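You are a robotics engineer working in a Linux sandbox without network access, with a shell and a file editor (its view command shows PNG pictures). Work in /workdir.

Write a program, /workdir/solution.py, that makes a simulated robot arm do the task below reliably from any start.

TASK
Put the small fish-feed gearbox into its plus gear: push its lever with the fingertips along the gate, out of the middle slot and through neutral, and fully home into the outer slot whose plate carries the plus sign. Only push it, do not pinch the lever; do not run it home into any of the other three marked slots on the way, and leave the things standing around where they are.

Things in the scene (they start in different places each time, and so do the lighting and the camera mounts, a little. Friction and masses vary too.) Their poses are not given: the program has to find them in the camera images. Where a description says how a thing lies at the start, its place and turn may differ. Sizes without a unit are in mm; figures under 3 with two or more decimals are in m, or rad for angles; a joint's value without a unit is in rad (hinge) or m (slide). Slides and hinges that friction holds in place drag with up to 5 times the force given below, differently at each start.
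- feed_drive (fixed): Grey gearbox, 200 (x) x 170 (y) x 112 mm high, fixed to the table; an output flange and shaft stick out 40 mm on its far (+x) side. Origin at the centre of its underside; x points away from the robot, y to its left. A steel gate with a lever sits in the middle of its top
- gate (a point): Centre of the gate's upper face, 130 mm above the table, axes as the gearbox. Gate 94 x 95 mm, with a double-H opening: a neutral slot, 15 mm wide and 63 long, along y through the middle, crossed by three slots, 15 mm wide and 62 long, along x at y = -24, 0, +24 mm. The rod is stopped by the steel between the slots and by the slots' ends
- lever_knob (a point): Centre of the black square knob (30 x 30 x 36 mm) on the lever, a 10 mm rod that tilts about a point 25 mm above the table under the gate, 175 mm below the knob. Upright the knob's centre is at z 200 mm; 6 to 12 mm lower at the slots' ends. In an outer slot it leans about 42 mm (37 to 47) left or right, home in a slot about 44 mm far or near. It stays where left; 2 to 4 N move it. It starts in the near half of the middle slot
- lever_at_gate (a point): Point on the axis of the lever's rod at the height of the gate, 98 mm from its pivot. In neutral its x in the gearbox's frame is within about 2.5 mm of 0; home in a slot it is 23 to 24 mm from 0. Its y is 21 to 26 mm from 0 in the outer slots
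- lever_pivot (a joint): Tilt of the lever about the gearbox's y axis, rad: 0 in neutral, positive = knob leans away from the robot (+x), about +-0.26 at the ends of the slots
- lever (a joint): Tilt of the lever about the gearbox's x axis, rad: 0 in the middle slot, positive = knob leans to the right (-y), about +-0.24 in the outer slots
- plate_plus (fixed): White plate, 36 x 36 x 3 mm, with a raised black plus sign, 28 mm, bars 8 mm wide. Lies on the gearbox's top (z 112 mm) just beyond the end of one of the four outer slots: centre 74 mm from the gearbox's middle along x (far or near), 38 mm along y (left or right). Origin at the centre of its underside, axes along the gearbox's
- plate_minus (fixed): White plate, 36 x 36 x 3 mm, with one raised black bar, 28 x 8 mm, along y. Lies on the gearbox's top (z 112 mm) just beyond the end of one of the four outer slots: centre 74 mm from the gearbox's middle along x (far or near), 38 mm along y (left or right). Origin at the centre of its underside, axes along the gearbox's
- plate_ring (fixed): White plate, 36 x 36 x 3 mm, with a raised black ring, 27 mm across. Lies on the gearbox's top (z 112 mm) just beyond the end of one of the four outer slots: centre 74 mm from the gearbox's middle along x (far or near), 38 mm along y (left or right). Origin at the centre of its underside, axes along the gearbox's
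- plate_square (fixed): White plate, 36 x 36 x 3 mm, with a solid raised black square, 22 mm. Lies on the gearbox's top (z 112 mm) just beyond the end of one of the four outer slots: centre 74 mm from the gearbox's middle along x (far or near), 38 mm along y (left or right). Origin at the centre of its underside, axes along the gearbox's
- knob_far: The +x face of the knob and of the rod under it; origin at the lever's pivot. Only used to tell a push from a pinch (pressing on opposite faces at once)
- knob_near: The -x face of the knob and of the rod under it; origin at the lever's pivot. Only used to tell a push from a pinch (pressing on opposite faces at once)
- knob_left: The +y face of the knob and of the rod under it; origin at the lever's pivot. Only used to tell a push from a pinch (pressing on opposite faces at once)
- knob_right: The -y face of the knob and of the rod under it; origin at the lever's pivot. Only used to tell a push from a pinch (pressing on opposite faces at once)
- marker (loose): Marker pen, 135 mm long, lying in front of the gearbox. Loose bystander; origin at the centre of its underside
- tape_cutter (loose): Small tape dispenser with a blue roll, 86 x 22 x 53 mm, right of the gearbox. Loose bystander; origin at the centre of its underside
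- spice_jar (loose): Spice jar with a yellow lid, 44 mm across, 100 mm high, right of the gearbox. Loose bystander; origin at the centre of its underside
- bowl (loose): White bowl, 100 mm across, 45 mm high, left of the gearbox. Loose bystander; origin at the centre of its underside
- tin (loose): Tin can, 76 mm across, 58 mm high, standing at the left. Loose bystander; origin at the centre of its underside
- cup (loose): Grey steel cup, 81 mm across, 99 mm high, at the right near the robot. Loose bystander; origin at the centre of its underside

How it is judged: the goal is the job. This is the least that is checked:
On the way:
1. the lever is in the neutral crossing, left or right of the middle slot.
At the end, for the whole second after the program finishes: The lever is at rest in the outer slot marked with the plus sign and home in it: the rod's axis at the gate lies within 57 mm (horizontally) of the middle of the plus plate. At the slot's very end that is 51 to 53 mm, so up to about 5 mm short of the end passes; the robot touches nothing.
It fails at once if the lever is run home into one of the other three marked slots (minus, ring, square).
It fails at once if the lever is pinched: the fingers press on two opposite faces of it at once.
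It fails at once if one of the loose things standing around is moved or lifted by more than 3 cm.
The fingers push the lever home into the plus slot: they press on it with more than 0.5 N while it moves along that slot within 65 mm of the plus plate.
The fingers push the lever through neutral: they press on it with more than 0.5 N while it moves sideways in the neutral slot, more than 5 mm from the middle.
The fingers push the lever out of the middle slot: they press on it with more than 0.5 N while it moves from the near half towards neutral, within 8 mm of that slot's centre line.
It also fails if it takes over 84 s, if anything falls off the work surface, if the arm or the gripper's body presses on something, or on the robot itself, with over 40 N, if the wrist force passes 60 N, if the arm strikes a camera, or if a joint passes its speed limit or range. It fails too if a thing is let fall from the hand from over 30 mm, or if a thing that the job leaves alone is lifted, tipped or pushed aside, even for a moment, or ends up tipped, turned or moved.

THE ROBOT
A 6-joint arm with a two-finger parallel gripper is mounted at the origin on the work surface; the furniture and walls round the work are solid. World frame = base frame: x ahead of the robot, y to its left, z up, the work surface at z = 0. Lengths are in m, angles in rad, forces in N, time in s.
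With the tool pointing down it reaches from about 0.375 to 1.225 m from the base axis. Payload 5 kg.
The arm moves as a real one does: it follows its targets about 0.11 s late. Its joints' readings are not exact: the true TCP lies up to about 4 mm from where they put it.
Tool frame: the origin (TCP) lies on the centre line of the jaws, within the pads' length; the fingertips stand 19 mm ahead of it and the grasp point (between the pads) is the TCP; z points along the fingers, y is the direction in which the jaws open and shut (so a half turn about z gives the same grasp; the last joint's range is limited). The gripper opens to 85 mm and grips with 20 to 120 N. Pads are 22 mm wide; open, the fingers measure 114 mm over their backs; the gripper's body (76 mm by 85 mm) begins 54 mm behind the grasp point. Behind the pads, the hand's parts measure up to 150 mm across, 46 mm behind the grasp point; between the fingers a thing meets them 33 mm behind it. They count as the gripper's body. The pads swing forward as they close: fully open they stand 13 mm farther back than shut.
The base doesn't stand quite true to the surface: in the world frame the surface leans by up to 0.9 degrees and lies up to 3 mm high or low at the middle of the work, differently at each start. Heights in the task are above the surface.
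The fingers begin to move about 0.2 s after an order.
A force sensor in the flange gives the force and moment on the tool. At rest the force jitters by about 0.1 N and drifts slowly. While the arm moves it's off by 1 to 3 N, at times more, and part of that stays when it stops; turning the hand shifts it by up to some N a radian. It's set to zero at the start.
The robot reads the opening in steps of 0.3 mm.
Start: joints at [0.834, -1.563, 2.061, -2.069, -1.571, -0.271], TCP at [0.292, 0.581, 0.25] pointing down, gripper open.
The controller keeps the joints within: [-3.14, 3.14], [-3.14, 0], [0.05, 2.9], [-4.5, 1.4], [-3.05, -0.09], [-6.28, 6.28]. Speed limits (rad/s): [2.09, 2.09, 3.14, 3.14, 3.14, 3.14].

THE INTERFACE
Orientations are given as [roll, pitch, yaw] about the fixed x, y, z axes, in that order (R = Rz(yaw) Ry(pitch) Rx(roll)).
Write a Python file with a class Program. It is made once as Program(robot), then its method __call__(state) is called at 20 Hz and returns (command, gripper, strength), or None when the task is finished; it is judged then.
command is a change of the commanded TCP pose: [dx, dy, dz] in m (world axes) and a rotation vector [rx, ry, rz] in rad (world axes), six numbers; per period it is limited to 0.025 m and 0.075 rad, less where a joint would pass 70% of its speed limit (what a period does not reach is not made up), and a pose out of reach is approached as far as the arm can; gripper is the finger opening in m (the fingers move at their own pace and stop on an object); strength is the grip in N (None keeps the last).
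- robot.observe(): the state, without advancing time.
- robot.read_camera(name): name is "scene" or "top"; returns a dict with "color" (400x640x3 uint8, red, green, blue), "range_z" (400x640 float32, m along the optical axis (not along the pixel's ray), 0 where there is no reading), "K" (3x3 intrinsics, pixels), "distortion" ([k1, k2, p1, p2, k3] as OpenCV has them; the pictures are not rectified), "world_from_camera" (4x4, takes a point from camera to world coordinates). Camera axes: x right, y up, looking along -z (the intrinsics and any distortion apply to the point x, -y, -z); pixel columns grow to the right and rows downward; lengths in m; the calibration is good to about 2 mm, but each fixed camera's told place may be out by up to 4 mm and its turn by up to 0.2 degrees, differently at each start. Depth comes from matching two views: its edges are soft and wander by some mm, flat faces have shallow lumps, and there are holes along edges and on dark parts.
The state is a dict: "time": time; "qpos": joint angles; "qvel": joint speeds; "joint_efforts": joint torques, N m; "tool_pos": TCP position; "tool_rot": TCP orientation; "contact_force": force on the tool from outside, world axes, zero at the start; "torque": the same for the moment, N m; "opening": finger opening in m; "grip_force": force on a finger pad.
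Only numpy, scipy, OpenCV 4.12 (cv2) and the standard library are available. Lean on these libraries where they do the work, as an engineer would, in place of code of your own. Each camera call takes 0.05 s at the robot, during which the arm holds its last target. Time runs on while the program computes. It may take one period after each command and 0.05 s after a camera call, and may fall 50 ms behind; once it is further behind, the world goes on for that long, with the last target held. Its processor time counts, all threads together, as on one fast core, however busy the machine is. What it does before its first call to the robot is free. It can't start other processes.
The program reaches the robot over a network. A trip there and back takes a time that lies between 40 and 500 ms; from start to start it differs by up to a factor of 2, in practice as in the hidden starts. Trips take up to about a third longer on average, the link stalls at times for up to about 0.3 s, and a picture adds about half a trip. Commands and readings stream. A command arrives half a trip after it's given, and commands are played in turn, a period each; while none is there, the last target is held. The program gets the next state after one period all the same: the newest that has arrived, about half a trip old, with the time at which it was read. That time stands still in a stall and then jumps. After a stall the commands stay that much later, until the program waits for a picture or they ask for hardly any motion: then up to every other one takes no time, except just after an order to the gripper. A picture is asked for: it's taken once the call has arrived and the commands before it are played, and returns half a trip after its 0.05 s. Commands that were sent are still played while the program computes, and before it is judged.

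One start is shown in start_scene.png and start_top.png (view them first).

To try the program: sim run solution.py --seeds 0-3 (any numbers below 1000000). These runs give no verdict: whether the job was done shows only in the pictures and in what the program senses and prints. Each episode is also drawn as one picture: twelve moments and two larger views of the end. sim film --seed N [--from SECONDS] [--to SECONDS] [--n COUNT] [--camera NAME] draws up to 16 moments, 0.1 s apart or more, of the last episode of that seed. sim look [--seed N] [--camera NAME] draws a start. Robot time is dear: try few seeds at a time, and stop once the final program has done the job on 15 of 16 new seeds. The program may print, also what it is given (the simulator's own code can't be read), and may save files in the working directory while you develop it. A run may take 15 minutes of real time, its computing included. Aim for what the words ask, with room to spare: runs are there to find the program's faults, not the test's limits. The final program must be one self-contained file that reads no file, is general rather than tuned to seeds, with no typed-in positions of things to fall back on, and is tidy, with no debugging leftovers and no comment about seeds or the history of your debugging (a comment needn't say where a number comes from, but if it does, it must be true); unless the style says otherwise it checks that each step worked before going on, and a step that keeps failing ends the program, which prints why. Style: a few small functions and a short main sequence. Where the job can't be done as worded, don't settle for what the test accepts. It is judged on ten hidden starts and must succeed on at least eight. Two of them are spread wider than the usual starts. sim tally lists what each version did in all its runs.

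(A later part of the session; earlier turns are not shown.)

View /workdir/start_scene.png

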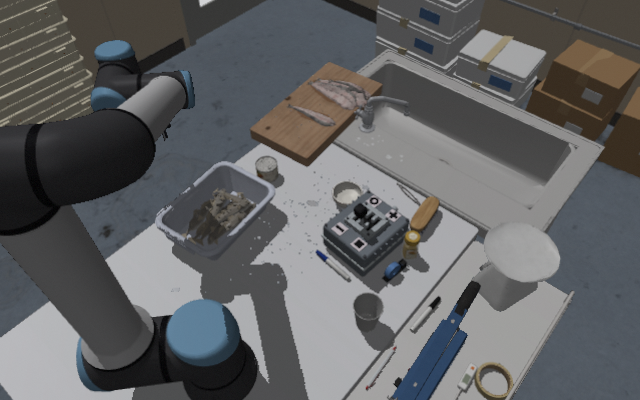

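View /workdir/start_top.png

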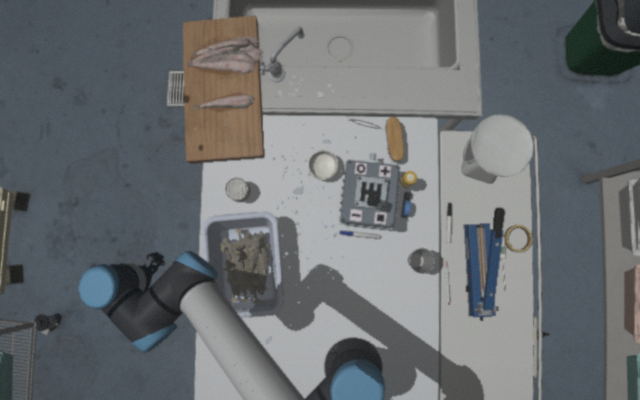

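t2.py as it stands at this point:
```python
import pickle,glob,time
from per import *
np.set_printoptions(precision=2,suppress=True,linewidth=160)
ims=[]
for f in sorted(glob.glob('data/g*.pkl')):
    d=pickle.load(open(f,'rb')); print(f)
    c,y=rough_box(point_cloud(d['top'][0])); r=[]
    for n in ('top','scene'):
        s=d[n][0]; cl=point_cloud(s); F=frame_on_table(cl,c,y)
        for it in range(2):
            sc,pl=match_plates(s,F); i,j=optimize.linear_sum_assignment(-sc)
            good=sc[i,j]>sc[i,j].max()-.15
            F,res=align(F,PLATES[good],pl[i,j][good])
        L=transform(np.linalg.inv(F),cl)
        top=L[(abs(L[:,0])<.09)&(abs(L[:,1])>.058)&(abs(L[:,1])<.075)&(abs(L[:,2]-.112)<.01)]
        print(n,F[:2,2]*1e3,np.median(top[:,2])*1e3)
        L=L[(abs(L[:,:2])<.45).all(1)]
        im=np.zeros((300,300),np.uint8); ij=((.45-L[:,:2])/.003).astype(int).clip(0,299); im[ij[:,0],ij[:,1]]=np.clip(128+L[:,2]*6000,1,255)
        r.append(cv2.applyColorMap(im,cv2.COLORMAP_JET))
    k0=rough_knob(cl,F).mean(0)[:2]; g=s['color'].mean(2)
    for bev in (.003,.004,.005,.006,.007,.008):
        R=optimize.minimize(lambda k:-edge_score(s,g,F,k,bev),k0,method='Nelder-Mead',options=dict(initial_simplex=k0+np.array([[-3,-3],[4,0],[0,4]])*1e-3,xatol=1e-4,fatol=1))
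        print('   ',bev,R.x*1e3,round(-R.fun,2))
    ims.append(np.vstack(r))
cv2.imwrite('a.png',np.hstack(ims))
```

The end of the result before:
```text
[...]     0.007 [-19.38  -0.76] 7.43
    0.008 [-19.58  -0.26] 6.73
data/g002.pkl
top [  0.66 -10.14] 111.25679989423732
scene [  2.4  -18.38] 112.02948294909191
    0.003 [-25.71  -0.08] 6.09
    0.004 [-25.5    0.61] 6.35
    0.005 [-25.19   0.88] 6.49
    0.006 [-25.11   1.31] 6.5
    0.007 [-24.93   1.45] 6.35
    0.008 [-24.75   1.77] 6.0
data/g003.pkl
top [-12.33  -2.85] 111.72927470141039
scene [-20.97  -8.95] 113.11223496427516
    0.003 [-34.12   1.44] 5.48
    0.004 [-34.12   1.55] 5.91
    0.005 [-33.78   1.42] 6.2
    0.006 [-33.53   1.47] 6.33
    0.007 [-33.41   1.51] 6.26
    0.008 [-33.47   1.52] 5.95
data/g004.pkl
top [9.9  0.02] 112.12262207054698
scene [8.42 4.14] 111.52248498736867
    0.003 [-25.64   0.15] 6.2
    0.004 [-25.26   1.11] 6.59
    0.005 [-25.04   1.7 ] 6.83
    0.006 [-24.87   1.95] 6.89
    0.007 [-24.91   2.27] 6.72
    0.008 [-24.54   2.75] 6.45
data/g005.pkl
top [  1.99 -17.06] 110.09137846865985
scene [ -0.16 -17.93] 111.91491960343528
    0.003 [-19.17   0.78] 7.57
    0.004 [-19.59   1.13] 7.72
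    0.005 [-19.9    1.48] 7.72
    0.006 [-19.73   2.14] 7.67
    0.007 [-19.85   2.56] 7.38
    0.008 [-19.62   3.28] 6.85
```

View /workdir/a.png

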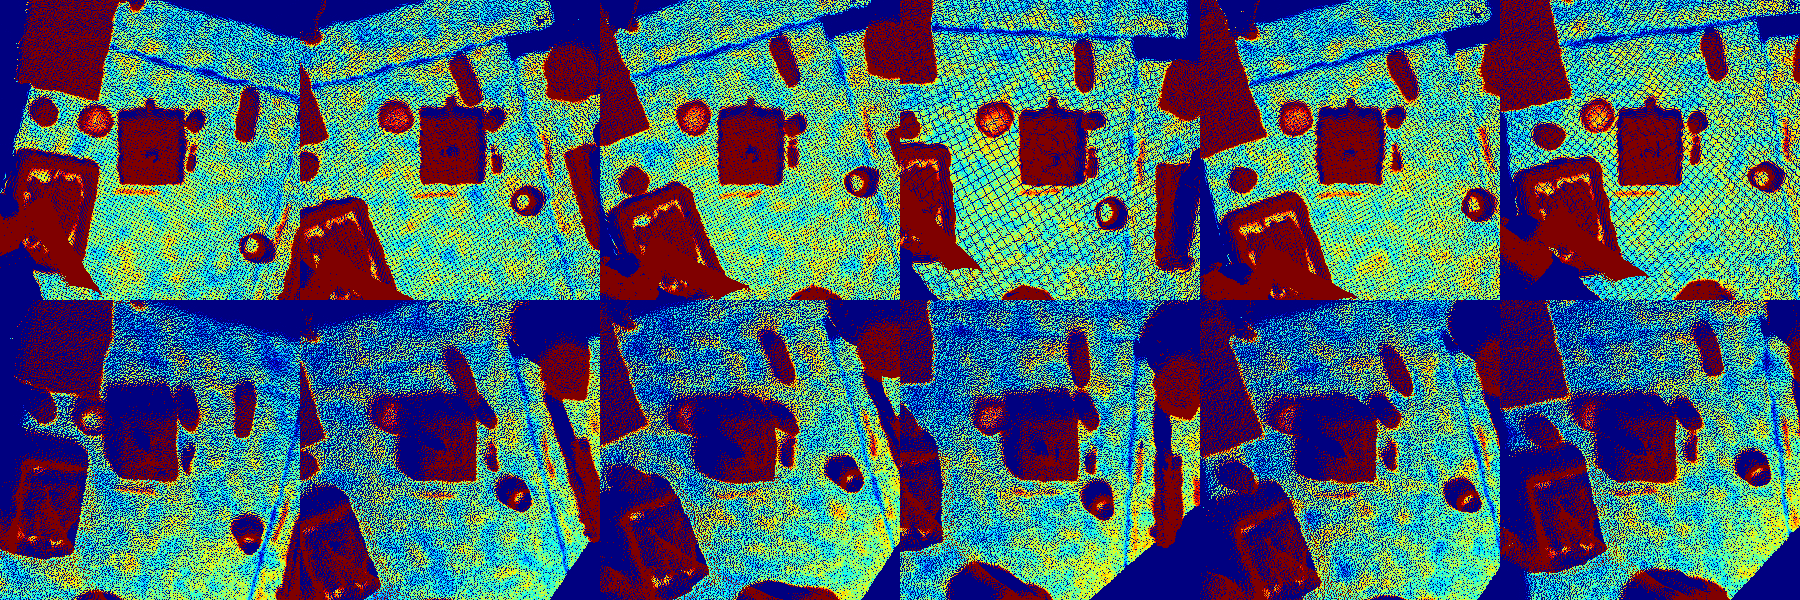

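```bash
cd /workdir; mkdir -p logs; cat per.py > exp.py; cat >> exp.py <<'E'

import pickle, os
def find_knob(s,F):
    k0=rough_knob(point_cloud(s),F).mean(0)[:2]; g=s['color'].mean(2)
    R=optimize.minimize(lambda k:-edge_score(s,g,F,k,.0055),k0,method='Nelder-Mead',options=dict(initial_simplex=k0+np.array([[-3,-3],[4,0],[0,4]])*1e-3,xatol=1e-4,fatol=1))
    return R.x,k0,-R.fun
class Program:
    def __init__(s,robot):
        s.r=robot; s.g=s.main(); s.log=[]; s.shots=[]; s.tag=''; s.pos=None
    def __call__(s,st):
        s.st=st
        if s.pos is None: s.pos=st['tool_pos'].copy(); s.yaw=st['tool_rot'][2]
        s.log.append((s.tag,s.pos.copy(),st))
        c=next(s.g,None)
        if c is None:
            pickle.dump((s.log,s.shots,s.F),open('/workdir/logs/e%d.pkl'%len(os.listdir('/workdir/logs')),'wb')); return None
        return c,0.,40.
    def step(s,p,yaw):
        c=np.r_[p-s.pos,0,0,yaw-s.yaw]; s.pos=p.copy(); s.yaw=yaw; return c
    def glide(s,p,yaw,v=.25):
        p0,y0=s.pos,s.yaw
        n=int(max(np.linalg.norm(p-p0)/v,abs(yaw-y0)/.9,.4)*20)+1
        for i in range(1,n+1):
            u=(1-np.cos(np.pi*i/n))/2
            yield s.step(p0+u*(p-p0),y0+u*(yaw-y0))
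    def wait(s,n):
        for i in range(n): yield np.zeros(6)
    def look(s):
        sh={n:s.r.read_camera(n) for n in('top','scene')}; s.shots.append(sh); return sh
    def knob(s,sh):
        k,k0,sc=find_knob(sh['scene'],s.Fs['scene'])
        print('t',s.st['time'],'knob',(k*1e3).round(1),(k0*1e3).round(1),round(sc,1),'top',(rough_knob(point_cloud(sh['top']),s.Fs['top']).mean(0)*1e3).round(1)); return k
    def tcp(s,k,d,back=0):
        z=.025+np.sqrt(.175**2-k@k)-.005+.019
        return transform(s.F,np.r_[k-d*(.026+.06*abs(k@d)+back),z])
    def push(s,k,d,goal,tag,rel):
        yaw=s.byaw+(np.pi/2 if d[1] else 0)
        p=s.tcp(k,d,.016); up=p.copy(); up[2]=.28
        s.tag='move'; yield from s.glide(up,yaw); yield from s.glide(p,yaw,.1); s.tag=tag+'w'; yield from s.wait(25)
        f0=s.st['contact_force']; D=s.F[:3,:2]@d
        s.tag=tag; t=-.016; hit=None
        while t<goal-k@d:
            f=-(s.st['contact_force']-f0)@D
            if f>2 and hit is None: hit=t
            if f>24: break
            v=.008
            if hit is not None and rel and t-hit>rel: break
            if k@d+t>.032: v=.003
            t+=v/20
            yield s.step(s.tcp(k+d*max(t,0),d,max(-t,0)),yaw)
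        s.tag=tag+'h'; yield from s.wait(15)
        s.tag=tag+'b'; yield from s.glide(s.pos-D*.012,yaw,.02); yield from s.wait(5)
        s.tag='move'; up=s.pos.copy(); up[2]=.28; yield from s.glide(up,yaw,.15)
        yield from s.glide(s.away,s.byaw+np.pi/4)
    def main(s):
        sh=s.look(); c,y=rough_box(point_cloud(sh['top'])); s.Fs={}
        for n in sh:
            F=frame_on_table(point_cloud(sh[n]),c,y)
            for it in range(2):
                sc,pl=match_plates(sh[n],F); i,j=optimize.linear_sum_assignment(-sc)
                good=sc[i,j]>sc[i,j].max()-.15
                F,res=align(F,PLATES[good],pl[i,j][good])
            s.Fs[n]=F
            if n=='top': side=np.sign(PLATES[list(j).index(0)])
        s.F=(s.Fs['top']+s.Fs['scene'])/2; s.byaw=np.arctan2(s.F[1,0],s.F[0,0]); print(side)
        s.away=Rotation.from_euler('z',.65).apply(np.r_[s.F[:2,3],.30])
        k=s.knob(sh)
        yield from s.glide(s.away,s.yaw)
        X=np.array([1.,0]);Y=np.array([0,side[1]])
        yield from s.push(k,X,-.008,'p1',0); k1=s.knob(s.look())
        yield from s.push(k1,X,-.008-k1[0],'p2',0); k=s.knob(s.look())
        if abs(k[0])>.004: return
        yield from s.push(k,Y,.058,'p3',0); k=s.knob(s.look())
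        yield from s.push(k,X*side[0],.058,'p4',0); k=s.knob(s.look())
E
sim run exp.py --seeds 3; ls pics logs
```

```text
seed 3: ran (68.38 s, 0.97 s of it while the program computed)
  peaks (forces smoothed over 0.04 s; joint_speed as a share of its limit): {'wrist_N': 36.23, 'joint_speed': 0.56}
  printed:
    [-1.  1.]
    t 0.0 knob [-33.6   1.4] [-34.3  -0.6] 6.3 top [-31.2   1.9 202.8]
    t 14.6 knob [-9.7  2.2] [-9.3  4. ] 6.4 top [-12.7   3.  207.1]
    t 25.525 knob [-0.9  1.6] [-2.8  5.3] 7.6 top [ -2.    3.2 205.2]
    t 47.2083 knob [-1.4 42.6] [ 3.1 45.8] 8.4 top [ -3.4  41.9 201.3]
    t 66.075 knob [-39.2  42.3] [-41.6  39.3] 8.1 top [-38.6  40.8 197.4]
seed 3 drawn, picture: /workdir/pics/film_7_3.png
1 run
logs:
e0.pkl

pics:
film_7_3.png
```

View /workdir/pics/film_7_3.png

```bash
cd /workdir; cat > pl.py <<'E'
import pickle,sys,numpy as np
np.set_printoptions(precision=1,suppress=True,linewidth=160,sign=' ')
log,shots,F=pickle.load(open(sys.argv[1],'rb'))
R=F[:3,:3]
for i,(tag,p,st) in enumerate(log):
    if tag[:1]=='p' and i%(6 if tag[-1] in 'whb' else 3)==0:
        print(tag,i,'%.2f'%st['time'],(p-F[:3,3])@R*1e3,(st['tool_pos']-F[:3,3])@R*1e3,st['contact_force']@R,round(st['opening']*1e3,1))
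E
python3 pl.py logs/e0.pkl
```

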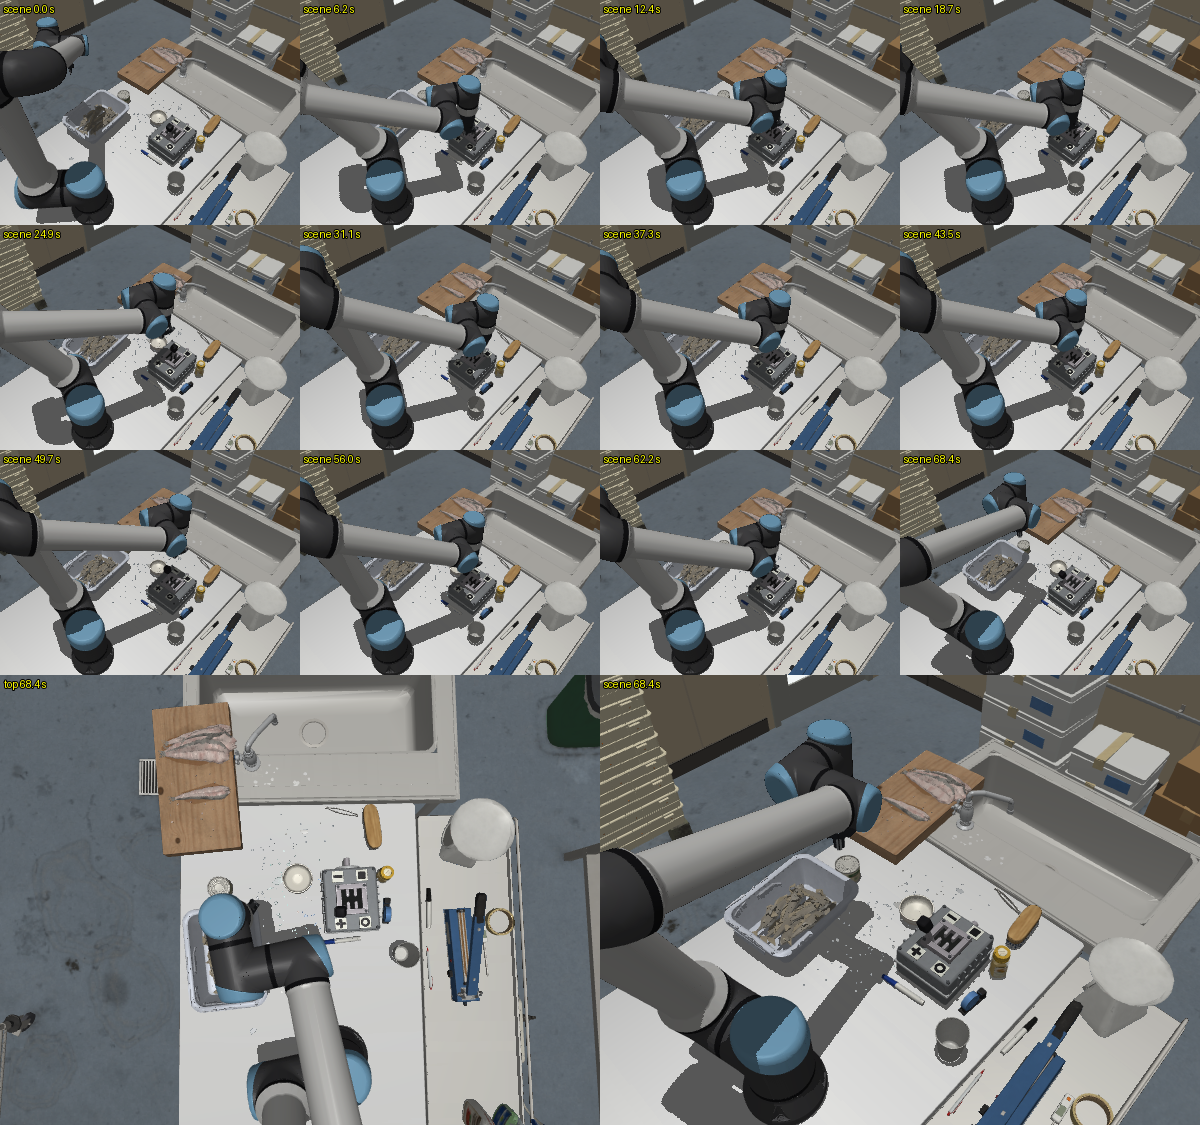

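```text
p1w 72 4.90 [-77.6   1.4 210.7] [-77.5   1.5 219.8] [-0.3 -1.6 -1.2] 0.0
p1w 78 5.20 [-77.6   1.4 210.7] [-77.6   1.4 210.8] [ 0.7 -2.4 -0.3] 0.0
p1w 84 5.50 [-77.6   1.4 210.7] [-77.6   1.4 210.7] [ 0.4 -2.1 -0.3] 0.0
p1w 90 5.80 [-77.6   1.4 210.7] [-77.6   1.4 210.7] [ 0.8 -2.1 -0.2] 0.0
p1 96 6.10 [-76.8   1.4 210.7] [-77.6   1.4 210.7] [ 0.6 -2.3 -0.1] 0.0
p1 99 6.25 [-75.6   1.4 210.7] [-77.6   1.4 210.7] [ 0.3 -2.5  0. ] 0.0
p1 102 6.40 [-74.4   1.4 210.7] [-76.8   1.4 210.7] [ 0.8 -1.9 -0.3] 0.0
p1 105 6.55 [-73.2   1.4 210.7] [-75.7   1.4 210.7] [ 0.2 -2.  -0.4] 0.0
p1 108 6.70 [-72.    1.4 210.7] [-74.5   1.4 210.7] [ 0.  -1.8  0.3] 0.0
p1 111 6.85 [-70.8   1.4 210.7] [-73.3   1.4 210.7] [-0.3 -2.  -0.4] 0.0
p1 114 7.00 [-69.6   1.4 210.7] [-72.1   1.4 210.7] [ 0.2 -2.4 -0.1] 0.0
p1 117 7.15 [-68.4   1.4 210.7] [-70.9   1.4 210.7] [ 0.4 -2.3 -0.7] 0.0
p1 120 7.30 [-67.2   1.4 210.7] [-69.7   1.4 210.7] [ 0.1 -2.2 -0.5] 0.0
p1 123 7.45 [-66.    1.4 210.7] [-68.5   1.4 210.8] [-0.1 -2.  -0.2] 0.0
p1 126 7.60 [-64.8   1.4 210.7] [-67.3   1.4 210.8] [-0.2 -2.5 -0.1] 0.0
p1 129 7.75 [-63.6   1.4 210.7] [-66.1   1.4 210.7] [ 0.  -2.2 -0.4] 0.0
p1 132 7.90 [-62.4   1.4 210.7] [-64.9   1.4 210.7] [-0.4 -2.2  0. ] 0.0
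p1 135 8.05 [-61.1   1.4 210.8] [-63.7   1.4 210.7] [-0.1 -2.4 -0.1] 0.0
p1 138 8.20 [-59.9   1.4 211. ] [-62.5   1.4 210.8] [-2.5 -2.4  1.9] 0.0
p1 141 8.35 [-58.6   1.4 211.3] [-61.3   1.3 210.9] [-4.3 -2.4  4.5] -0.0
p1 144 8.50 [-57.3   1.4 211.5] [-60.    1.3 211.2] [-7.  -2.4  6.4] -0.0
p1 147 8.65 [-56.1   1.4 211.7] [-58.7   1.3 211.4] [-7.7 -2.   8.2] -0.0
p1 150 8.80 [-54.8   1.4 211.9] [-57.4   1.2 211.7] [-8.2 -1.7  9.1] -0.0
p1 153 8.95 [-53.5   1.4 212.1] [-56.1   1.2 212. ] [-8.2 -2.   9.6] -0.0
p1 156 9.10 [-52.2   1.4 212.2] [-54.9   1.2 212.1] [-7.3 -1.8  8.8] -0.0
p1 159 9.25 [-51.    1.4 212.4] [-53.6   1.2 212.3] [-7.9 -2.   7.8] -0.0
p1 162 9.40 [-49.7   1.4 212.6] [-52.3   1.2 212.5] [-7.9 -2.3  9. ] -0.0
p1 165 9.55 [-48.4   1.4 212.7] [-51.1   1.2 212.6] [-7.7 -2.3  8.8] -0.0
p1 168 9.70 [-47.2   1.4 212.8] [-49.8   1.2 212.8] [-7.9 -2.3  7.9] -0.0
p1 171 9.85 [-45.9   1.4 213. ] [-48.5   1.2 213. ] [-6.7 -2.2  7.3] -0.0
p1 174 10.00 [-44.6   1.4 213.1] [-47.2   1.2 213.1] [-7.2 -2.3  7.3] -0.0
p1 177 10.15 [-43.3   1.4 213.2] [-46.    1.2 213.2] [-7.  -2.1  8.1] -0.0
p1 180 10.30 [-42.1   1.4 213.3] [-44.7   1.2 213.4] [-7.2 -2.7  8.4] -0.0
p1 183 10.45 [-40.8   1.4 213.4] [-43.4   1.2 213.5] [-7.  -2.3  6.9] -0.0
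p1 186 10.60 [-39.5   1.4 213.5] [-42.2   1.3 213.6] [-6.6 -2.   6.7] -0.0
p1 189 10.75 [-38.3   1.4 213.6] [-40.9   1.3 213.7] [-6.5 -2.1  6.6] -0.0
p1 192 10.90 [-37.    1.4 213.7] [-39.6   1.3 213.7] [-6.7 -2.5  7.2] -0.0
p1 195 11.05 [-35.7   1.4 213.7] [-38.3   1.3 213.8] [-6.3 -2.1  7.1] -0.0
p1 198 11.20 [-34.4   1.4 213.8] [-37.1   1.3 213.9] [-6.3 -1.7  7.2] -0.0
p1h 204 11.50 [-34.4   1.4 213.8] [-34.6   1.3 214. ] [-6.4 -1.8  6.8] -0.0
p1h 210 11.80 [-34.4   1.4 213.8] [-34.4   1.3 214.1] [-6.4 -1.9  6.7] -0.0
p1b 216 12.10 [-36.2   1.4 213.8] [-34.4   1.3 214.1] [-6.6 -2.3  7.1] -0.0
p1b 222 12.40 [-44.7   1.4 213.8] [-36.2   1.3 214. ] [-2.8 -2.3  3.5] -0.0
p1b 228 12.70 [-46.4   1.4 213.8] [-44.2   1.4 213.8] [ 0.4 -2.  -0.5] 0.0
p2w 312 17.68 [-52.3   2.2 213.7] [-52.4   2.3 215.9] [ 0.7 -3.  -0.3] 0.0
p2w 318 17.98 [-52.3   2.2 213.7] [-52.3   2.2 213.7] [ 0.8 -1.7  0.3] 0.0
p2w 324 18.27 [-52.3   2.2 213.7] [-52.3   2.2 213.7] [ 0.6 -2.1  0.3] 0.0
p2w 330 18.57 [-52.3   2.2 213.7] [-52.3   2.2 213.7] [ 0.6 -1.9  0.2] 0.0
p2 333 18.73 [-51.9   2.2 213.7] [-52.3   2.2 213.7] [ 1.  -1.9  0.1] 0.0
p2 336 18.88 [-50.7   2.2 213.7] [-52.3   2.2 213.7] [ 0.6 -2.1  0.2] 0.0
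p2 339 19.02 [-49.5   2.2 213.7] [-51.9   2.3 213.7] [ 0.9 -2.3  0.3] 0.0
p2 342 19.18 [-48.3   2.2 213.7] [-50.8   2.2 213.7] [ 0.3 -2.3  0. ] 0.0
p2 345 19.32 [-47.1   2.2 213.7] [-49.6   2.2 213.7] [ 0.3 -2.3  0. ] 0.0
p2 348 19.48 [-45.9   2.2 213.7] [-48.4   2.2 213.7] [ 0.4 -2.3 -0.1] 0.0
p2 351 19.62 [-44.7   2.2 213.7] [-47.2   2.2 213.7] [ 0.2 -2.3 -0.4] 0.0
p2 354 19.77 [-43.5   2.2 213.7] [-46.    2.2 213.7] [ 0.3 -2.8 -0. ] 0.0
p2 357 19.93 [-42.3   2.2 213.7] [-44.8   2.2 213.7] [ 0.1 -2.   0.3] 0.0
p2 360 20.07 [-41.1   2.2 213.7] [-43.6   2.2 213.7] [-0.  -1.4 -0.4] 0.0
p2 363 20.23 [-39.9   2.2 213.7] [-42.4   2.2 213.7] [-0.  -1.7 -0.2] 0.0
p2 366 20.38 [-38.7   2.2 213.7] [-41.2   2.2 213.7] [-0.6 -1.9 -0.3] 0.0
p2 369 20.52 [-37.5   2.2 213.7] [-40.    2.2 213.7] [ 0.  -1.7 -0.2] 0.0
p2 372 20.68 [-36.3   2.2 213.7] [-38.8   2.2 213.7] [-0.2 -2.2 -0.1] 0.0
p2 375 20.82 [-35.    2.2 213.8] [-37.6   2.2 213.7] [-1.5 -2.   0.7] 0.0
p2 378 20.98 [-33.7   2.2 213.8] [-36.4   2.2 213.8] [-3.  -1.9  3.2] -0.0
p2 381 21.12 [-32.5   2.2 213.9] [-35.1   2.1 213.9] [-4.8 -1.9  5.1] -0.0
p2 384 21.27 [-31.2   2.2 213.9] [-33.9   2.1 214. ] [-6.  -2.2  6.5] -0.0
p2 387 21.43 [-29.9   2.2 213.9] [-32.6   2.1 214.1] [-5.8 -2.4  7.2] -0.0
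p2 390 21.57 [-28.7   2.2 214. ] [-31.3   2.1 214.1] [-6.2 -1.8  6.9] -0.0
p2 393 21.73 [-27.4   2.2 214. ] [-30.    2.1 214.2] [-5.6 -2.1  7.6] -0.0
p2 396 21.88 [-26.1   2.2 214. ] [-28.7   2.1 214.2] [-5.3 -1.9  6.3] -0.0
p2 399 22.02 [-25.    2.2 214. ] [-27.5   2.1 214.2] [-5.8 -1.9  5.8] -0.0
p2h 402 22.18 [-24.2   2.2 214. ] [-26.2   2.1 214.2] [-5.7 -2.2  6.6] -0.0
p2h 408 22.48 [-24.2   2.2 214. ] [-24.3   2.1 214.2] [-5.8 -1.9  6.5] -0.0
p2h 414 22.77 [-24.2   2.2 214. ] [-24.2   2.1 214.2] [-5.9 -2.1  6.3] -0.0
p2b 420 23.07 [-27.2   2.2 214. ] [-24.2   2.1 214.2] [-5.9 -1.8  6.3] -0.0
p2b 426 23.38 [-35.4   2.2 214. ] [-27.1   2.2 214. ] [ 0.  -2.7  1. ] -0.0
p2b 432 23.68 [-36.2   2.2 214. ] [-35.    2.2 214. ] [ 0.5 -1.9 -0.2] 0.0
p3w 516 28.66 [ -0.9 -40.5 214. ] [ -0.7 -40.5 227.6] [-1.3 -0.3 -1.1] 0.0
p3w 522 28.96 [ -0.9 -40.5 214. ] [ -1.  -40.5 214.1] [-0.7  0.5 -0.1] 0.0
p3w 528 29.26 [ -0.9 -40.5 214. ] [ -0.9 -40.5 214. ] [-0.7  0.4  0.1] 0.0
p3w 534 29.56 [ -0.9 -40.5 214. ] [ -0.9 -40.5 214. ] [-0.5  0.4 -0.3] 0.0
p3 540 29.86 [ -0.9 -40.1 214. ] [ -0.9 -40.5 214. ] [-0.9  0.4  0.1] 0.0
p3 543 30.01 [ -0.9 -38.9 214. ] [ -0.9 -40.5 214. ] [-0.8  0.2 -0.1] 0.0
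p3 546 30.16 [ -0.9 -37.7 214. ] [ -0.9 -40.1 214. ] [-1.1 -0.   0.2] 0.0
p3 549 30.31 [ -0.9 -36.5 214. ] [ -0.9 -39.  214. ] [-1.2 -0.1 -0.2] 0.0
p3 552 30.46 [ -0.9 -35.3 214. ] [ -0.9 -37.8 214. ] [-0.7 -0.4 -0.3] 0.0
p3 555 30.61 [ -0.9 -34.1 214. ] [ -0.9 -36.6 214. ] [-1.  -0.3 -0.2] 0.0
p3 558 30.76 [ -0.9 -32.9 214. ] [ -0.9 -35.4 214. ] [-0.9 -0.  -0.3] 0.0
p3 561 30.91 [ -0.9 -31.7 214. ] [ -0.9 -34.2 214. ] [-1.3 -0.2 -0.1] 0.0
p3 564 31.06 [ -0.9 -30.5 214. ] [ -0.9 -33.  214. ] [-0.3 -0.2 -0. ] 0.0
p3 567 31.21 [ -0.9 -29.3 214. ] [ -0.9 -31.8 214. ] [-0.8  0.2 -0.3] 0.0
p3 570 31.36 [ -0.9 -28.1 214. ] [ -0.9 -30.6 214. ] [-0.6  0.  -1.1] 0.0
p3 573 31.51 [ -0.9 -26.9 214. ] [ -0.9 -29.4 214. ] [-0.8  0.2 -0.4] 0.0
p3 576 31.66 [ -0.9 -25.7 214. ] [ -0.9 -28.2 214. ] [-1.   0.3  0. ] 0.0
p3 579 31.81 [ -0.9 -24.5 214. ] [ -0.9 -27.  214. ] [-1.2 -0.2 -0.3] 0.0
p3 582 31.96 [ -0.9 -23.4 214. ] [ -0.9 -25.8 214. ] [-0.4 -0.3 -0.7] 0.0
p3 585 32.11 [ -0.9 -22.3 213.9] [ -0.9 -24.6 214. ] [-0.3 -0.4  0. ] 0.0
p3 588 32.26 [ -0.9 -21.1 213.9] [ -0.9 -23.5 214. ] [-0.8  0.  -0.6] 0.0
p3 591 32.41 [ -0.9 -20.  213.9] [ -0.9 -22.4 213.9] [-1.3  0.1 -0.3] 0.0
p3 594 32.56 [ -0.9 -18.9 213.8] [ -0.9 -21.3 213.9] [-0.9 -0.3 -0.4] 0.0
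p3 597 32.71 [ -0.9 -17.8 213.8] [ -0.9 -20.1 213.9] [-0.4 -0.  -0.2] 0.0
p3 600 32.86 [ -0.9 -16.6 213.7] [ -0.9 -19.  213.8] [-1.   0.  -0.1] 0.0
p3 603 33.01 [ -0.9 -15.5 213.6] [ -0.8 -18.  213.9] [-1.5 -1.8  0.9] -0.0
p3 606 33.16 [ -0.9 -14.4 213.6] [ -0.8 -17.  213.9] [-1.  -3.7  1.2] -0.0
p3 609 33.31 [ -0.9 -13.2 213.5] [ -0.7 -16.  214. ] [-1.5 -5.   2. ] -0.0
p3 612 33.46 [ -0.9 -12.1 213.4] [ -0.6 -14.9 214. ] [-1.5 -6.3  3. ] -0.0
p3 615 33.61 [ -0.9 -11.  213.3] [ -0.6 -13.9 214. ] [-1.5 -5.9  4.4] -0.0
p3 618 33.76 [ -0.9  -9.9 213.1] [ -0.5 -12.8 214. ] [-1.4 -6.2  5.7] -0.0
p3 621 33.91 [ -0.9  -8.7 213. ] [ -0.4 -11.7 214. ] [-1.9 -5.7  6.4] -0.0
p3 624 34.06 [ -0.9  -7.6 212.9] [ -0.4 -10.6 213.9] [-1.7 -6.1  6.4] -0.0
p3 627 34.21 [ -0.9  -6.5 212.8] [ -0.4  -9.4 213.7] [-1.  -5.6  6.9] -0.0
p3 630 34.36 [ -0.9  -5.4 212.6] [ -0.4  -8.3 213.6] [-1.4 -5.9  6.9] -0.0
p3 633 34.51 [ -0.9  -4.2 212.5] [ -0.4  -7.2 213.5] [-1.8 -5.2  6.8] -0.0
p3 636 34.66 [ -0.9  -3.1 212.3] [ -0.4  -6.  213.3] [-1.4 -5.8  6.5] -0.0
p3 639 34.81 [ -0.9  -2.  212.1] [ -0.4  -4.9 213.2] [-1.4 -5.3  6.9] -0.0
p3 642 34.96 [ -0.9  -0.8 211.9] [ -0.4  -3.8 213. ] [-1.3 -5.4  7.2] -0.0
p3 645 35.11 [ -0.9   0.3 211.7] [ -0.4  -2.6 212.8] [-1.4 -5.5  6.9] -0.0
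p3 648 35.26 [ -0.9   1.4 211.5] [ -0.4  -1.5 212.7] [-1.8 -5.5  6.8] -0.0
p3 651 35.41 [ -0.9   2.5 211.3] [ -0.4  -0.4 212.5] [-1.6 -5.1  7.1] -0.0
p3 654 35.56 [ -0.9   3.7 211.1] [ -0.4   0.8 212.3] [-1.8 -5.4  7.4] -0.0
p3 657 35.71 [ -0.9   4.6 210.9] [ -0.4   1.9 212.1] [-1.4 -5.6  7.5] -0.0
p3 660 35.86 [ -0.9   5.  210.9] [ -0.4   3.  211.9] [-1.3 -5.7  6.7] -0.0
p3 663 36.01 [ -0.9   5.4 210.8] [ -0.4   3.9 211.7] [-1.3 -5.2  7.2] -0.0
p3 666 36.16 [ -0.9   5.8 210.7] [ -0.4   4.4 211.6] [-1.5 -5.4  7.2] -0.0
p3 669 36.31 [ -0.9   6.3 210.6] [ -0.4   4.8 211.5] [-1.7 -4.9  6.8] -0.0
p3 672 36.46 [ -0.9   6.7 210.5] [ -0.4   5.2 211.4] [-2.1 -5.3  7.3] -0.0
p3 675 36.61 [ -0.9   7.1 210.4] [ -0.4   5.7 211.3] [-1.7 -4.8  7.4] -0.0
p3 678 36.76 [ -0.9   7.5 210.3] [ -0.4   6.1 211.2] [-1.7 -5.2  7.3] -0.0
p3 681 36.91 [ -0.9   7.9 210.2] [ -0.4   6.5 211.1] [-1.6 -4.8  7.2] -0.0
p3 684 37.06 [ -0.9   8.4 210.1] [ -0.4   7.  211.1] [-1.1 -5.1  7.2] -0.0
p3 687 37.21 [ -0.9   8.8 210. ] [ -0.4   7.4 211. ] [-1.4 -4.9  7.1] -0.0
p3 690 37.36 [ -0.9   9.2 209.9] [ -0.4   7.8 210.9] [-0.7 -5.2  7.7] -0.0
p3 693 37.51 [ -0.9   9.6 209.8] [ -0.4   8.2 210.8] [-1.2 -4.9  7.5] -0.0
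p3 696 37.66 [ -0.9  10.1 209.7] [ -0.4   8.6 210.7] [-1.2 -5.3  7.5] -0.0
p3 699 37.81 [ -0.9  10.5 209.6] [ -0.4   9.1 210.6] [-1.5 -5.   7.6] -0.0
p3 702 37.96 [ -0.9  10.9 209.5] [ -0.4   9.5 210.5] [-1.3 -5.2  6.9] -0.0
p3 705 38.11 [ -0.9  11.3 209.4] [ -0.4   9.9 210.4] [-1.6 -5.1  7.1] -0.0
p3 708 38.26 [ -0.9  11.8 209.3] [ -0.4  10.3 210.3] [-1.7 -5.3  7.3] -0.0
p3 711 38.41 [ -0.9  12.2 209.2] [ -0.4  10.8 210.2] [-1.8 -4.5  7.4] -0.0
p3 714 38.56 [ -0.9  12.6 209.1] [ -0.4  11.2 210.1] [-1.2 -5.6  7.4] -0.0
p3 717 38.71 [ -0.9  13.  209. ] [ -0.4  11.6 210. ] [-1.3 -5.3  7.2] -0.0
p3 720 38.86 [ -0.9  13.4 208.9] [ -0.4  12.  209.9] [-1.3 -5.2  7.2] -0.0
p3 723 39.01 [ -0.9  13.9 208.8] [ -0.4  12.5 209.7] [-1.7 -5.1  7.4] -0.0
p3 726 39.16 [ -0.9  14.3 208.7] [ -0.4  12.9 209.6] [-1.4 -4.9  7.4] -0.0
p3 729 39.31 [ -0.9  14.7 208.5] [ -0.4  13.3 209.5] [-1.3 -5.1  7.6] -0.0
p3 732 39.46 [ -0.9  15.1 208.4] [ -0.4  13.7 209.4] [-1.2 -4.6  7.3] -0.0
p3 735 39.61 [ -0.9  15.6 208.3] [ -0.4  14.2 209.3] [-1.5 -4.5  8. ] -0.0
p3 738 39.76 [ -0.9  16.  208.2] [ -0.4  14.6 209.2] [-1.7 -4.8  7.9] -0.0
p3 741 39.91 [ -0.9  16.4 208.1] [ -0.4  15.  209.1] [-1.7 -4.4  7.6] -0.0
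p3 744 40.06 [ -0.9  16.8 208. ] [ -0.4  15.4 208.9] [-1.6 -4.6  7.5] -0.0
p3 747 40.21 [ -0.9  17.3 207.8] [ -0.4  15.9 208.8] [-1.9 -4.7  7.9] -0.0
p3 750 40.36 [ -0.9  17.7 207.7] [ -0.4  16.3 208.7] [-2.  -4.8  7.5] -0.0
p3 753 40.51 [ -0.9  18.1 207.6] [ -0.4  16.7 208.6] [-1.5 -5.1  7.7] -0.0
p3 756 40.66 [ -0.9  18.5 207.5] [ -0.4  17.1 208.5] [-1.1 -4.9  7.7] -0.0
p3 759 40.81 [ -0.9  18.9 207.3] [ -0.4  17.6 208.3] [-1.8 -4.5  7.6] -0.0
p3 762 40.96 [ -0.9  19.4 207.2] [ -0.4  18.  208.2] [-1.7 -4.4  7.7] -0.0
p3 765 41.11 [ -0.9  19.8 207.1] [ -0.4  18.4 208.1] [-1.7 -4.6  8. ] -0.0
p3 768 41.26 [ -0.9  20.2 206.9] [ -0.4  18.8 207.9] [-1.6 -4.8  7.4] -0.0
p3 771 41.41 [ -0.9  20.6 206.8] [ -0.4  19.3 207.8] [-1.2 -4.5  7.4] -0.0
p3 774 41.56 [ -0.9  21.1 206.7] [ -0.4  19.7 207.7] [-1.4 -4.4  7.7] -0.0
p3 777 41.71 [ -0.9  21.5 206.5] [ -0.4  20.1 207.5] [-1.9 -4.8  7.4] -0.0
p3 780 41.86 [ -0.9  21.9 206.4] [ -0.4  20.5 207.4] [-1.6 -5.1  7.8] -0.0
p3 783 42.01 [ -0.9  22.3 206.3] [ -0.4  21.  207.3] [-1.7 -4.2  7.7] -0.0
p3 786 42.16 [ -0.9  22.8 206.1] [ -0.4  21.4 207.1] [-1.5 -4.3  7.7] -0.0
p3 789 42.31 [ -0.9  23.2 206. ] [ -0.4  21.8 207. ] [-1.5 -4.5  7.8] -0.0
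p3 792 42.46 [ -0.9  23.6 205.8] [ -0.3  22.2 206.9] [-1.4 -5.1  8.3] -0.0
p3 795 42.61 [ -0.9  24.  205.7] [ -0.3  22.5 206.9] [-1.9 -6.2  9.3] -0.0
p3 798 42.76 [ -0.9  24.4 205.6] [ -0.2  22.8 206.8] [-2.  -7.8 10.1] -0.0
p3 801 42.91 [ -0.9  24.9 205.4] [ -0.2  23.2 206.7] [-3.1 -9.6 10.7] -0.0
p3 804 43.06 [ -0.9  25.3 205.3] [ -0.1  23.4 206.7] [ -3.5 -11.6  11.6] -0.0
p3 807 43.21 [ -0.9  25.7 205.1] [ -0.1  23.7 206.7] [ -4.3 -14.   13. ] -0.0
p3 810 43.36 [ -0.9  26.1 205. ] [ -0.   24.  206.6] [ -5.2 -16.8  14. ] -0.0
p3 813 43.51 [ -0.9  26.6 204.8] [   0.    24.2  206.6] [ -6.  -19.3  15. ] -0.0
p3 816 43.66 [ -0.9  27.  204.7] [   0.1   24.5  206.5] [ -6.8 -21.9  16.1] -0.0
p3 819 43.81 [ -0.9  27.4 204.5] [   0.1   24.7  206.5] [ -7.9 -24.4  17.3] -0.0
p3h 822 43.96 [ -0.9  27.4 204.5] [   0.2   25.   206.4] [ -8.9 -27.2  17.7] -0.0
p3h 828 44.26 [ -0.9  27.4 204.5] [   0.2   25.2  206.4] [ -9.8 -29.5  18.5] -0.0
p3h 834 44.56 [ -0.9  27.4 204.5] [   0.2   25.2  206.4] [ -9.6 -29.6  18.5] -0.0
p3b 840 44.86 [ -0.9  21.4 204.5] [   0.2   25.1  206.4] [ -9.5 -28.4  18.6] -0.0
p3b 846 45.16 [ -0.9  15.4 204.5] [ -0.5  21.4 205.1] [-0.4 -0.1  1. ] -0.0
p4w 930 50.17 [  40.6   42.6  208.7] [  40.6   42.6  213.7] [ 0.6 -2.7 -0.7] 0.0
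p4w 936 50.48 [  40.6   42.6  208.7] [  40.6   42.6  208.7] [ 0.3 -2.1  0.5] 0.0
p4w 942 50.77 [  40.6   42.6  208.7] [  40.6   42.6  208.7] [ 0.7 -2.3  0.2] 0.0
p4w 948 51.08 [  40.6   42.6  208.7] [  40.6   42.6  208.7] [ 0.4 -1.8 -0.1] 0.0
p4 954 51.38 [  39.4   42.6  208.7] [  40.6   42.6  208.7] [ 0.6 -2.4  0.3] 0.0
p4 957 51.52 [  38.2   42.6  208.7] [  40.5   42.5  208.7] [ 1. -2.  0.] 0.0
p4 960 51.67 [  37.    42.6  208.7] [  39.5   42.6  208.7] [ 0.4 -2.3 -0.5] 0.0
p4 963 51.83 [  35.8   42.6  208.7] [  38.3   42.6  208.7] [ 0.5 -1.9 -0.2] 0.0
p4 966 51.98 [  34.6   42.6  208.7] [  37.1   42.6  208.7] [ 1.2 -2.4 -0.1] 0.0
p4 969 52.12 [  33.4   42.6  208.7] [  35.9   42.6  208.7] [ 0.6 -2.  -0.6] 0.0
p4 972 52.27 [  32.2   42.6  208.7] [  34.7   42.6  208.7] [ 1.2 -2.  -0.4] 0.0
p4 975 52.42 [  31.    42.6  208.7] [  33.5   42.5  208.7] [ 0.1 -2.  -0.6] 0.0
p4 978 52.58 [  29.8   42.6  208.7] [  32.3   42.6  208.7] [ 0.8 -1.6 -0.4] 0.0
p4 981 52.73 [  28.6   42.6  208.7] [  31.1   42.6  208.7] [ 0.7 -2.3 -0.1] 0.0
p4 984 52.88 [  27.4   42.6  208.7] [  29.9   42.6  208.7] [ 1.2 -2.3 -0.3] 0.0
p4 987 53.02 [  26.2   42.6  208.7] [  28.7   42.6  208.7] [ 0.7 -2.  -0.1] 0.0
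p4 990 53.17 [  25.    42.6  208.7] [  27.5   42.6  208.7] [ 0.3 -2.2  0.1] 0.0
p4 993 53.33 [  23.9   42.6  208.7] [  26.3   42.6  208.7] [ 1.1 -1.6  0.1] 0.0
p4 996 53.48 [  22.8   42.6  208.7] [  25.1   42.6  208.7] [ 1.  -2.2 -0.3] 0.0
p4 999 53.62 [  21.6   42.6  208.7] [  24.    42.6  208.7] [ 0.9 -2.2 -0.2] 0.0
p4 1002 53.77 [  20.5   42.6  208.6] [  23.    42.5  208.8] [ 3.  -2.4 -0.2] 0.0
p4 1005 53.92 [  19.4   42.6  208.6] [  21.9   42.5  208.9] [ 4.  -1.9 -0.6] 0.0
p4 1008 54.08 [  18.2   42.6  208.5] [  20.9   42.5  208.9] [ 5.5 -2.  -0.2] 0.0
p4 1011 54.23 [  17.1   42.6  208.5] [  19.9   42.5  209. ] [ 6.9 -2.1  0.1] 0.0
p4 1014 54.38 [  16.    42.6  208.4] [  18.9   42.5  209. ] [ 7.4 -1.8  1.3] 0.0
p4 1017 54.52 [  14.9   42.6  208.3] [  17.8   42.4  209. ] [ 6.6 -1.6  2.2] 0.0
p4 1020 54.67 [  13.7   42.6  208.2] [  16.7   42.4  209. ] [ 6.9 -1.2  3.6] 0.0
p4 1023 54.83 [  12.6   42.6  208.1] [  15.7   42.4  209. ] [ 6.8 -1.1  4. ] -0.0
p4 1026 54.98 [  11.5   42.6  208. ] [  14.6   42.4  209. ] [ 6.9 -0.6  5.5] -0.0
p4 1029 55.12 [  10.4   42.6  207.9] [  13.5   42.4  209. ] [ 6.6 -0.   6.2] -0.0
p4 1032 55.27 [   9.2   42.6  207.8] [  12.5   42.4  208.9] [ 7.  -0.3  7. ] -0.0
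p4 1035 55.42 [   8.1   42.6  207.7] [  11.3   42.4  208.8] [ 6.5 -0.2  6.8] -0.0
p4 1038 55.58 [   7.    42.6  207.5] [  10.2   42.4  208.7] [ 6.  -0.6  6.8] -0.0
p4 1041 55.73 [   5.8   42.6  207.4] [   9.1   42.3  208.6] [ 6.2 -0.6  6.9] -0.0
p4 1044 55.88 [   4.7   42.6  207.2] [   7.9   42.3  208.4] [ 6.7 -0.4  6.9] -0.0
p4 1047 56.02 [   3.6   42.6  207.1] [   6.8   42.3  208.3] [ 6.7 -0.6  7.4] -0.0
p4 1050 56.17 [   2.5   42.6  206.9] [   5.7   42.3  208.1] [ 6.4 -0.3  7.2] -0.0
p4 1053 56.33 [   1.3   42.6  206.7] [   4.5   42.3  208. ] [ 6.2 -0.9  7.2] -0.0
p4 1056 56.48 [   0.2   42.6  206.5] [   3.4   42.3  207.8] [ 6.6 -1.3  6.6] -0.0
p4 1059 56.62 [ -0.9  42.6 206.3] [   2.3   42.3  207.6] [ 6.2 -0.6  7.3] -0.0
p4 1062 56.77 [ -2.1  42.6 206.1] [   1.2   42.3  207.4] [ 7.1 -1.1  7.4] -0.0
p4 1065 56.92 [ -3.2  42.6 205.9] [   0.1   42.3  207.2] [ 6.3 -0.7  7.3] -0.0
p4 1068 57.08 [ -4.3  42.6 205.7] [ -1.1  42.3 207. ] [ 6.2 -1.2  7.6] -0.0
p4 1071 57.23 [ -4.7  42.6 205.6] [ -2.2  42.3 206.8] [ 6.7 -1.1  8.3] -0.0
p4 1074 57.38 [ -5.2  42.6 205.5] [ -3.2  42.3 206.6] [ 6.  -1.   7.2] -0.0
p4 1077 57.52 [ -5.6  42.6 205.4] [ -3.8  42.3 206.5] [ 6.2 -1.2  8.1] -0.0
p4 1080 57.67 [ -6.   42.6 205.3] [ -4.2  42.3 206.5] [ 6.9 -1.4  7.9] -0.0
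p4 1083 57.83 [ -6.4  42.6 205.2] [ -4.6  42.3 206.4] [ 6.1 -1.6  8.1] -0.0
p4 1086 57.98 [ -6.8  42.6 205.1] [ -5.   42.3 206.3] [ 6.5 -1.2  8.4] -0.0
p4 1089 58.12 [ -7.3  42.6 205. ] [ -5.5  42.3 206.2] [ 6.2 -1.7  8. ] -0.0
p4 1092 58.27 [ -7.7  42.6 204.9] [ -5.9  42.3 206.1] [ 6.  -1.3  8.6] -0.0
p4 1095 58.42 [ -8.1  42.6 204.8] [ -6.3  42.2 206. ] [ 6.  -1.2  8.9] -0.0
p4 1098 58.58 [ -8.5  42.6 204.7] [ -6.7  42.3 205.9] [ 6.4 -2.   8.1] -0.0
p4 1101 58.73 [ -9.   42.6 204.6] [ -7.1  42.2 205.8] [ 5.8 -1.5  8.4] -0.0
p4 1104 58.88 [ -9.4  42.6 204.5] [ -7.5  42.2 205.8] [ 5.5 -1.7  7.8] -0.0
p4 1107 59.02 [ -9.8  42.6 204.4] [ -8.   42.2 205.6] [ 6.6 -1.5  8.3] -0.0
p4 1110 59.17 [-10.2  42.6 204.3] [ -8.4  42.2 205.6] [ 6.  -1.5  9.2] -0.0
p4 1113 59.33 [-10.7  42.6 204.2] [ -8.8  42.2 205.4] [ 6.5 -1.9  8.3] -0.0
p4 1116 59.48 [-11.1  42.6 204.1] [ -9.2  42.2 205.4] [ 6.4 -1.6  9. ] -0.0
p4 1119 59.62 [-11.5  42.6 204. ] [ -9.6  42.2 205.3] [ 6.5 -2.   8.7] -0.0
p4 1122 59.77 [-11.9  42.6 203.9] [-10.   42.2 205.2] [ 6.5 -1.8  9.5] -0.0
p4 1125 59.92 [-12.3  42.6 203.8] [-10.5  42.2 205.1] [ 6.3 -1.4  8.6] -0.0
p4 1128 60.08 [-12.8  42.6 203.7] [-10.9  42.2 205. ] [ 5.9 -2.   9.5] -0.0
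p4 1131 60.23 [-13.2  42.6 203.5] [-11.3  42.2 204.9] [ 6.2 -2.1  8.5] -0.0
p4 1134 60.38 [-13.6  42.6 203.4] [-11.7  42.2 204.8] [ 6.7 -2.   9.5] -0.0
p4 1137 60.52 [-14.   42.6 203.3] [-12.1  42.2 204.6] [ 6.1 -2.1  9.2] -0.0
p4 1140 60.67 [-14.5  42.6 203.2] [-12.5  42.2 204.5] [ 6.7 -2.1  9.4] -0.0
p4 1143 60.83 [-14.9  42.6 203.1] [-13.   42.2 204.4] [ 6.1 -2.2  9.2] -0.0
p4 1146 60.98 [-15.3  42.6 203. ] [-13.4  42.2 204.3] [ 6.3 -2.3 10. ] -0.0
p4 1149 61.12 [-15.7  42.6 202.8] [-13.8  42.2 204.2] [ 6.3 -2.3  9.8] -0.0
p4 1152 61.27 [-16.2  42.6 202.7] [-14.2  42.1 204.1] [ 6.  -2.4 10.1] -0.0
p4 1155 61.42 [-16.6  42.6 202.6] [-14.6  42.1 204. ] [ 7.1 -2.3 10.8] -0.0
p4 1158 61.58 [-17.   42.6 202.5] [-14.9  42.1 204. ] [ 7.1 -2.4 11.1] -0.0
p4 1161 61.73 [-17.4  42.6 202.3] [-15.3  42.1 203.9] [ 8.7 -2.1 11.3] -0.0
p4 1164 61.88 [-17.8  42.6 202.2] [-15.6  42.1 203.9] [10.4 -1.7 10.9] -0.0
p4 1167 62.02 [-18.3  42.6 202.1] [-15.8  42.  203.9] [12.9 -1.6 10.4] -0.0
p4 1170 62.17 [-18.7  42.6 201.9] [-16.1  42.  203.9] [15.2 -1.9 10.2] -0.0
p4 1173 62.33 [-19.1  42.6 201.8] [-16.4  42.  203.9] [17.3 -1.5  9.4] -0.0
p4 1176 62.48 [-19.5  42.6 201.7] [-16.6  42.  203.9] [20.1 -1.6  9.2] -0.0
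p4 1179 62.62 [-20.   42.6 201.5] [-16.9  41.9 203.8] [22.3 -1.3  8.6] -0.0
p4h 1182 62.77 [-20.2  42.6 201.5] [-17.1  41.9 203.8] [25.4 -1.6  7.5] -0.0
p4h 1188 63.08 [-20.2  42.6 201.5] [-17.5  41.8 203.8] [29.6 -1.3  5.8] -0.0
p4h 1194 63.38 [-20.2  42.6 201.5] [-17.5  41.8 203.8] [29.7 -1.3  5.8] -0.0
p4b 1200 63.67 [-17.2  42.6 201.5] [-17.5  41.8 203.8] [29.9 -0.8  6.2] -0.0
p4b 1206 63.98 [ -9.   42.6 201.5] [-15.7  42.  203.2] [ 5.9 -2.1 10.7] -0.0
p4b 1212 64.28 [ -8.2  42.6 201.5] [ -9.5  42.5 201.5] [ 0.1 -2.  -0.3] 0.0
```

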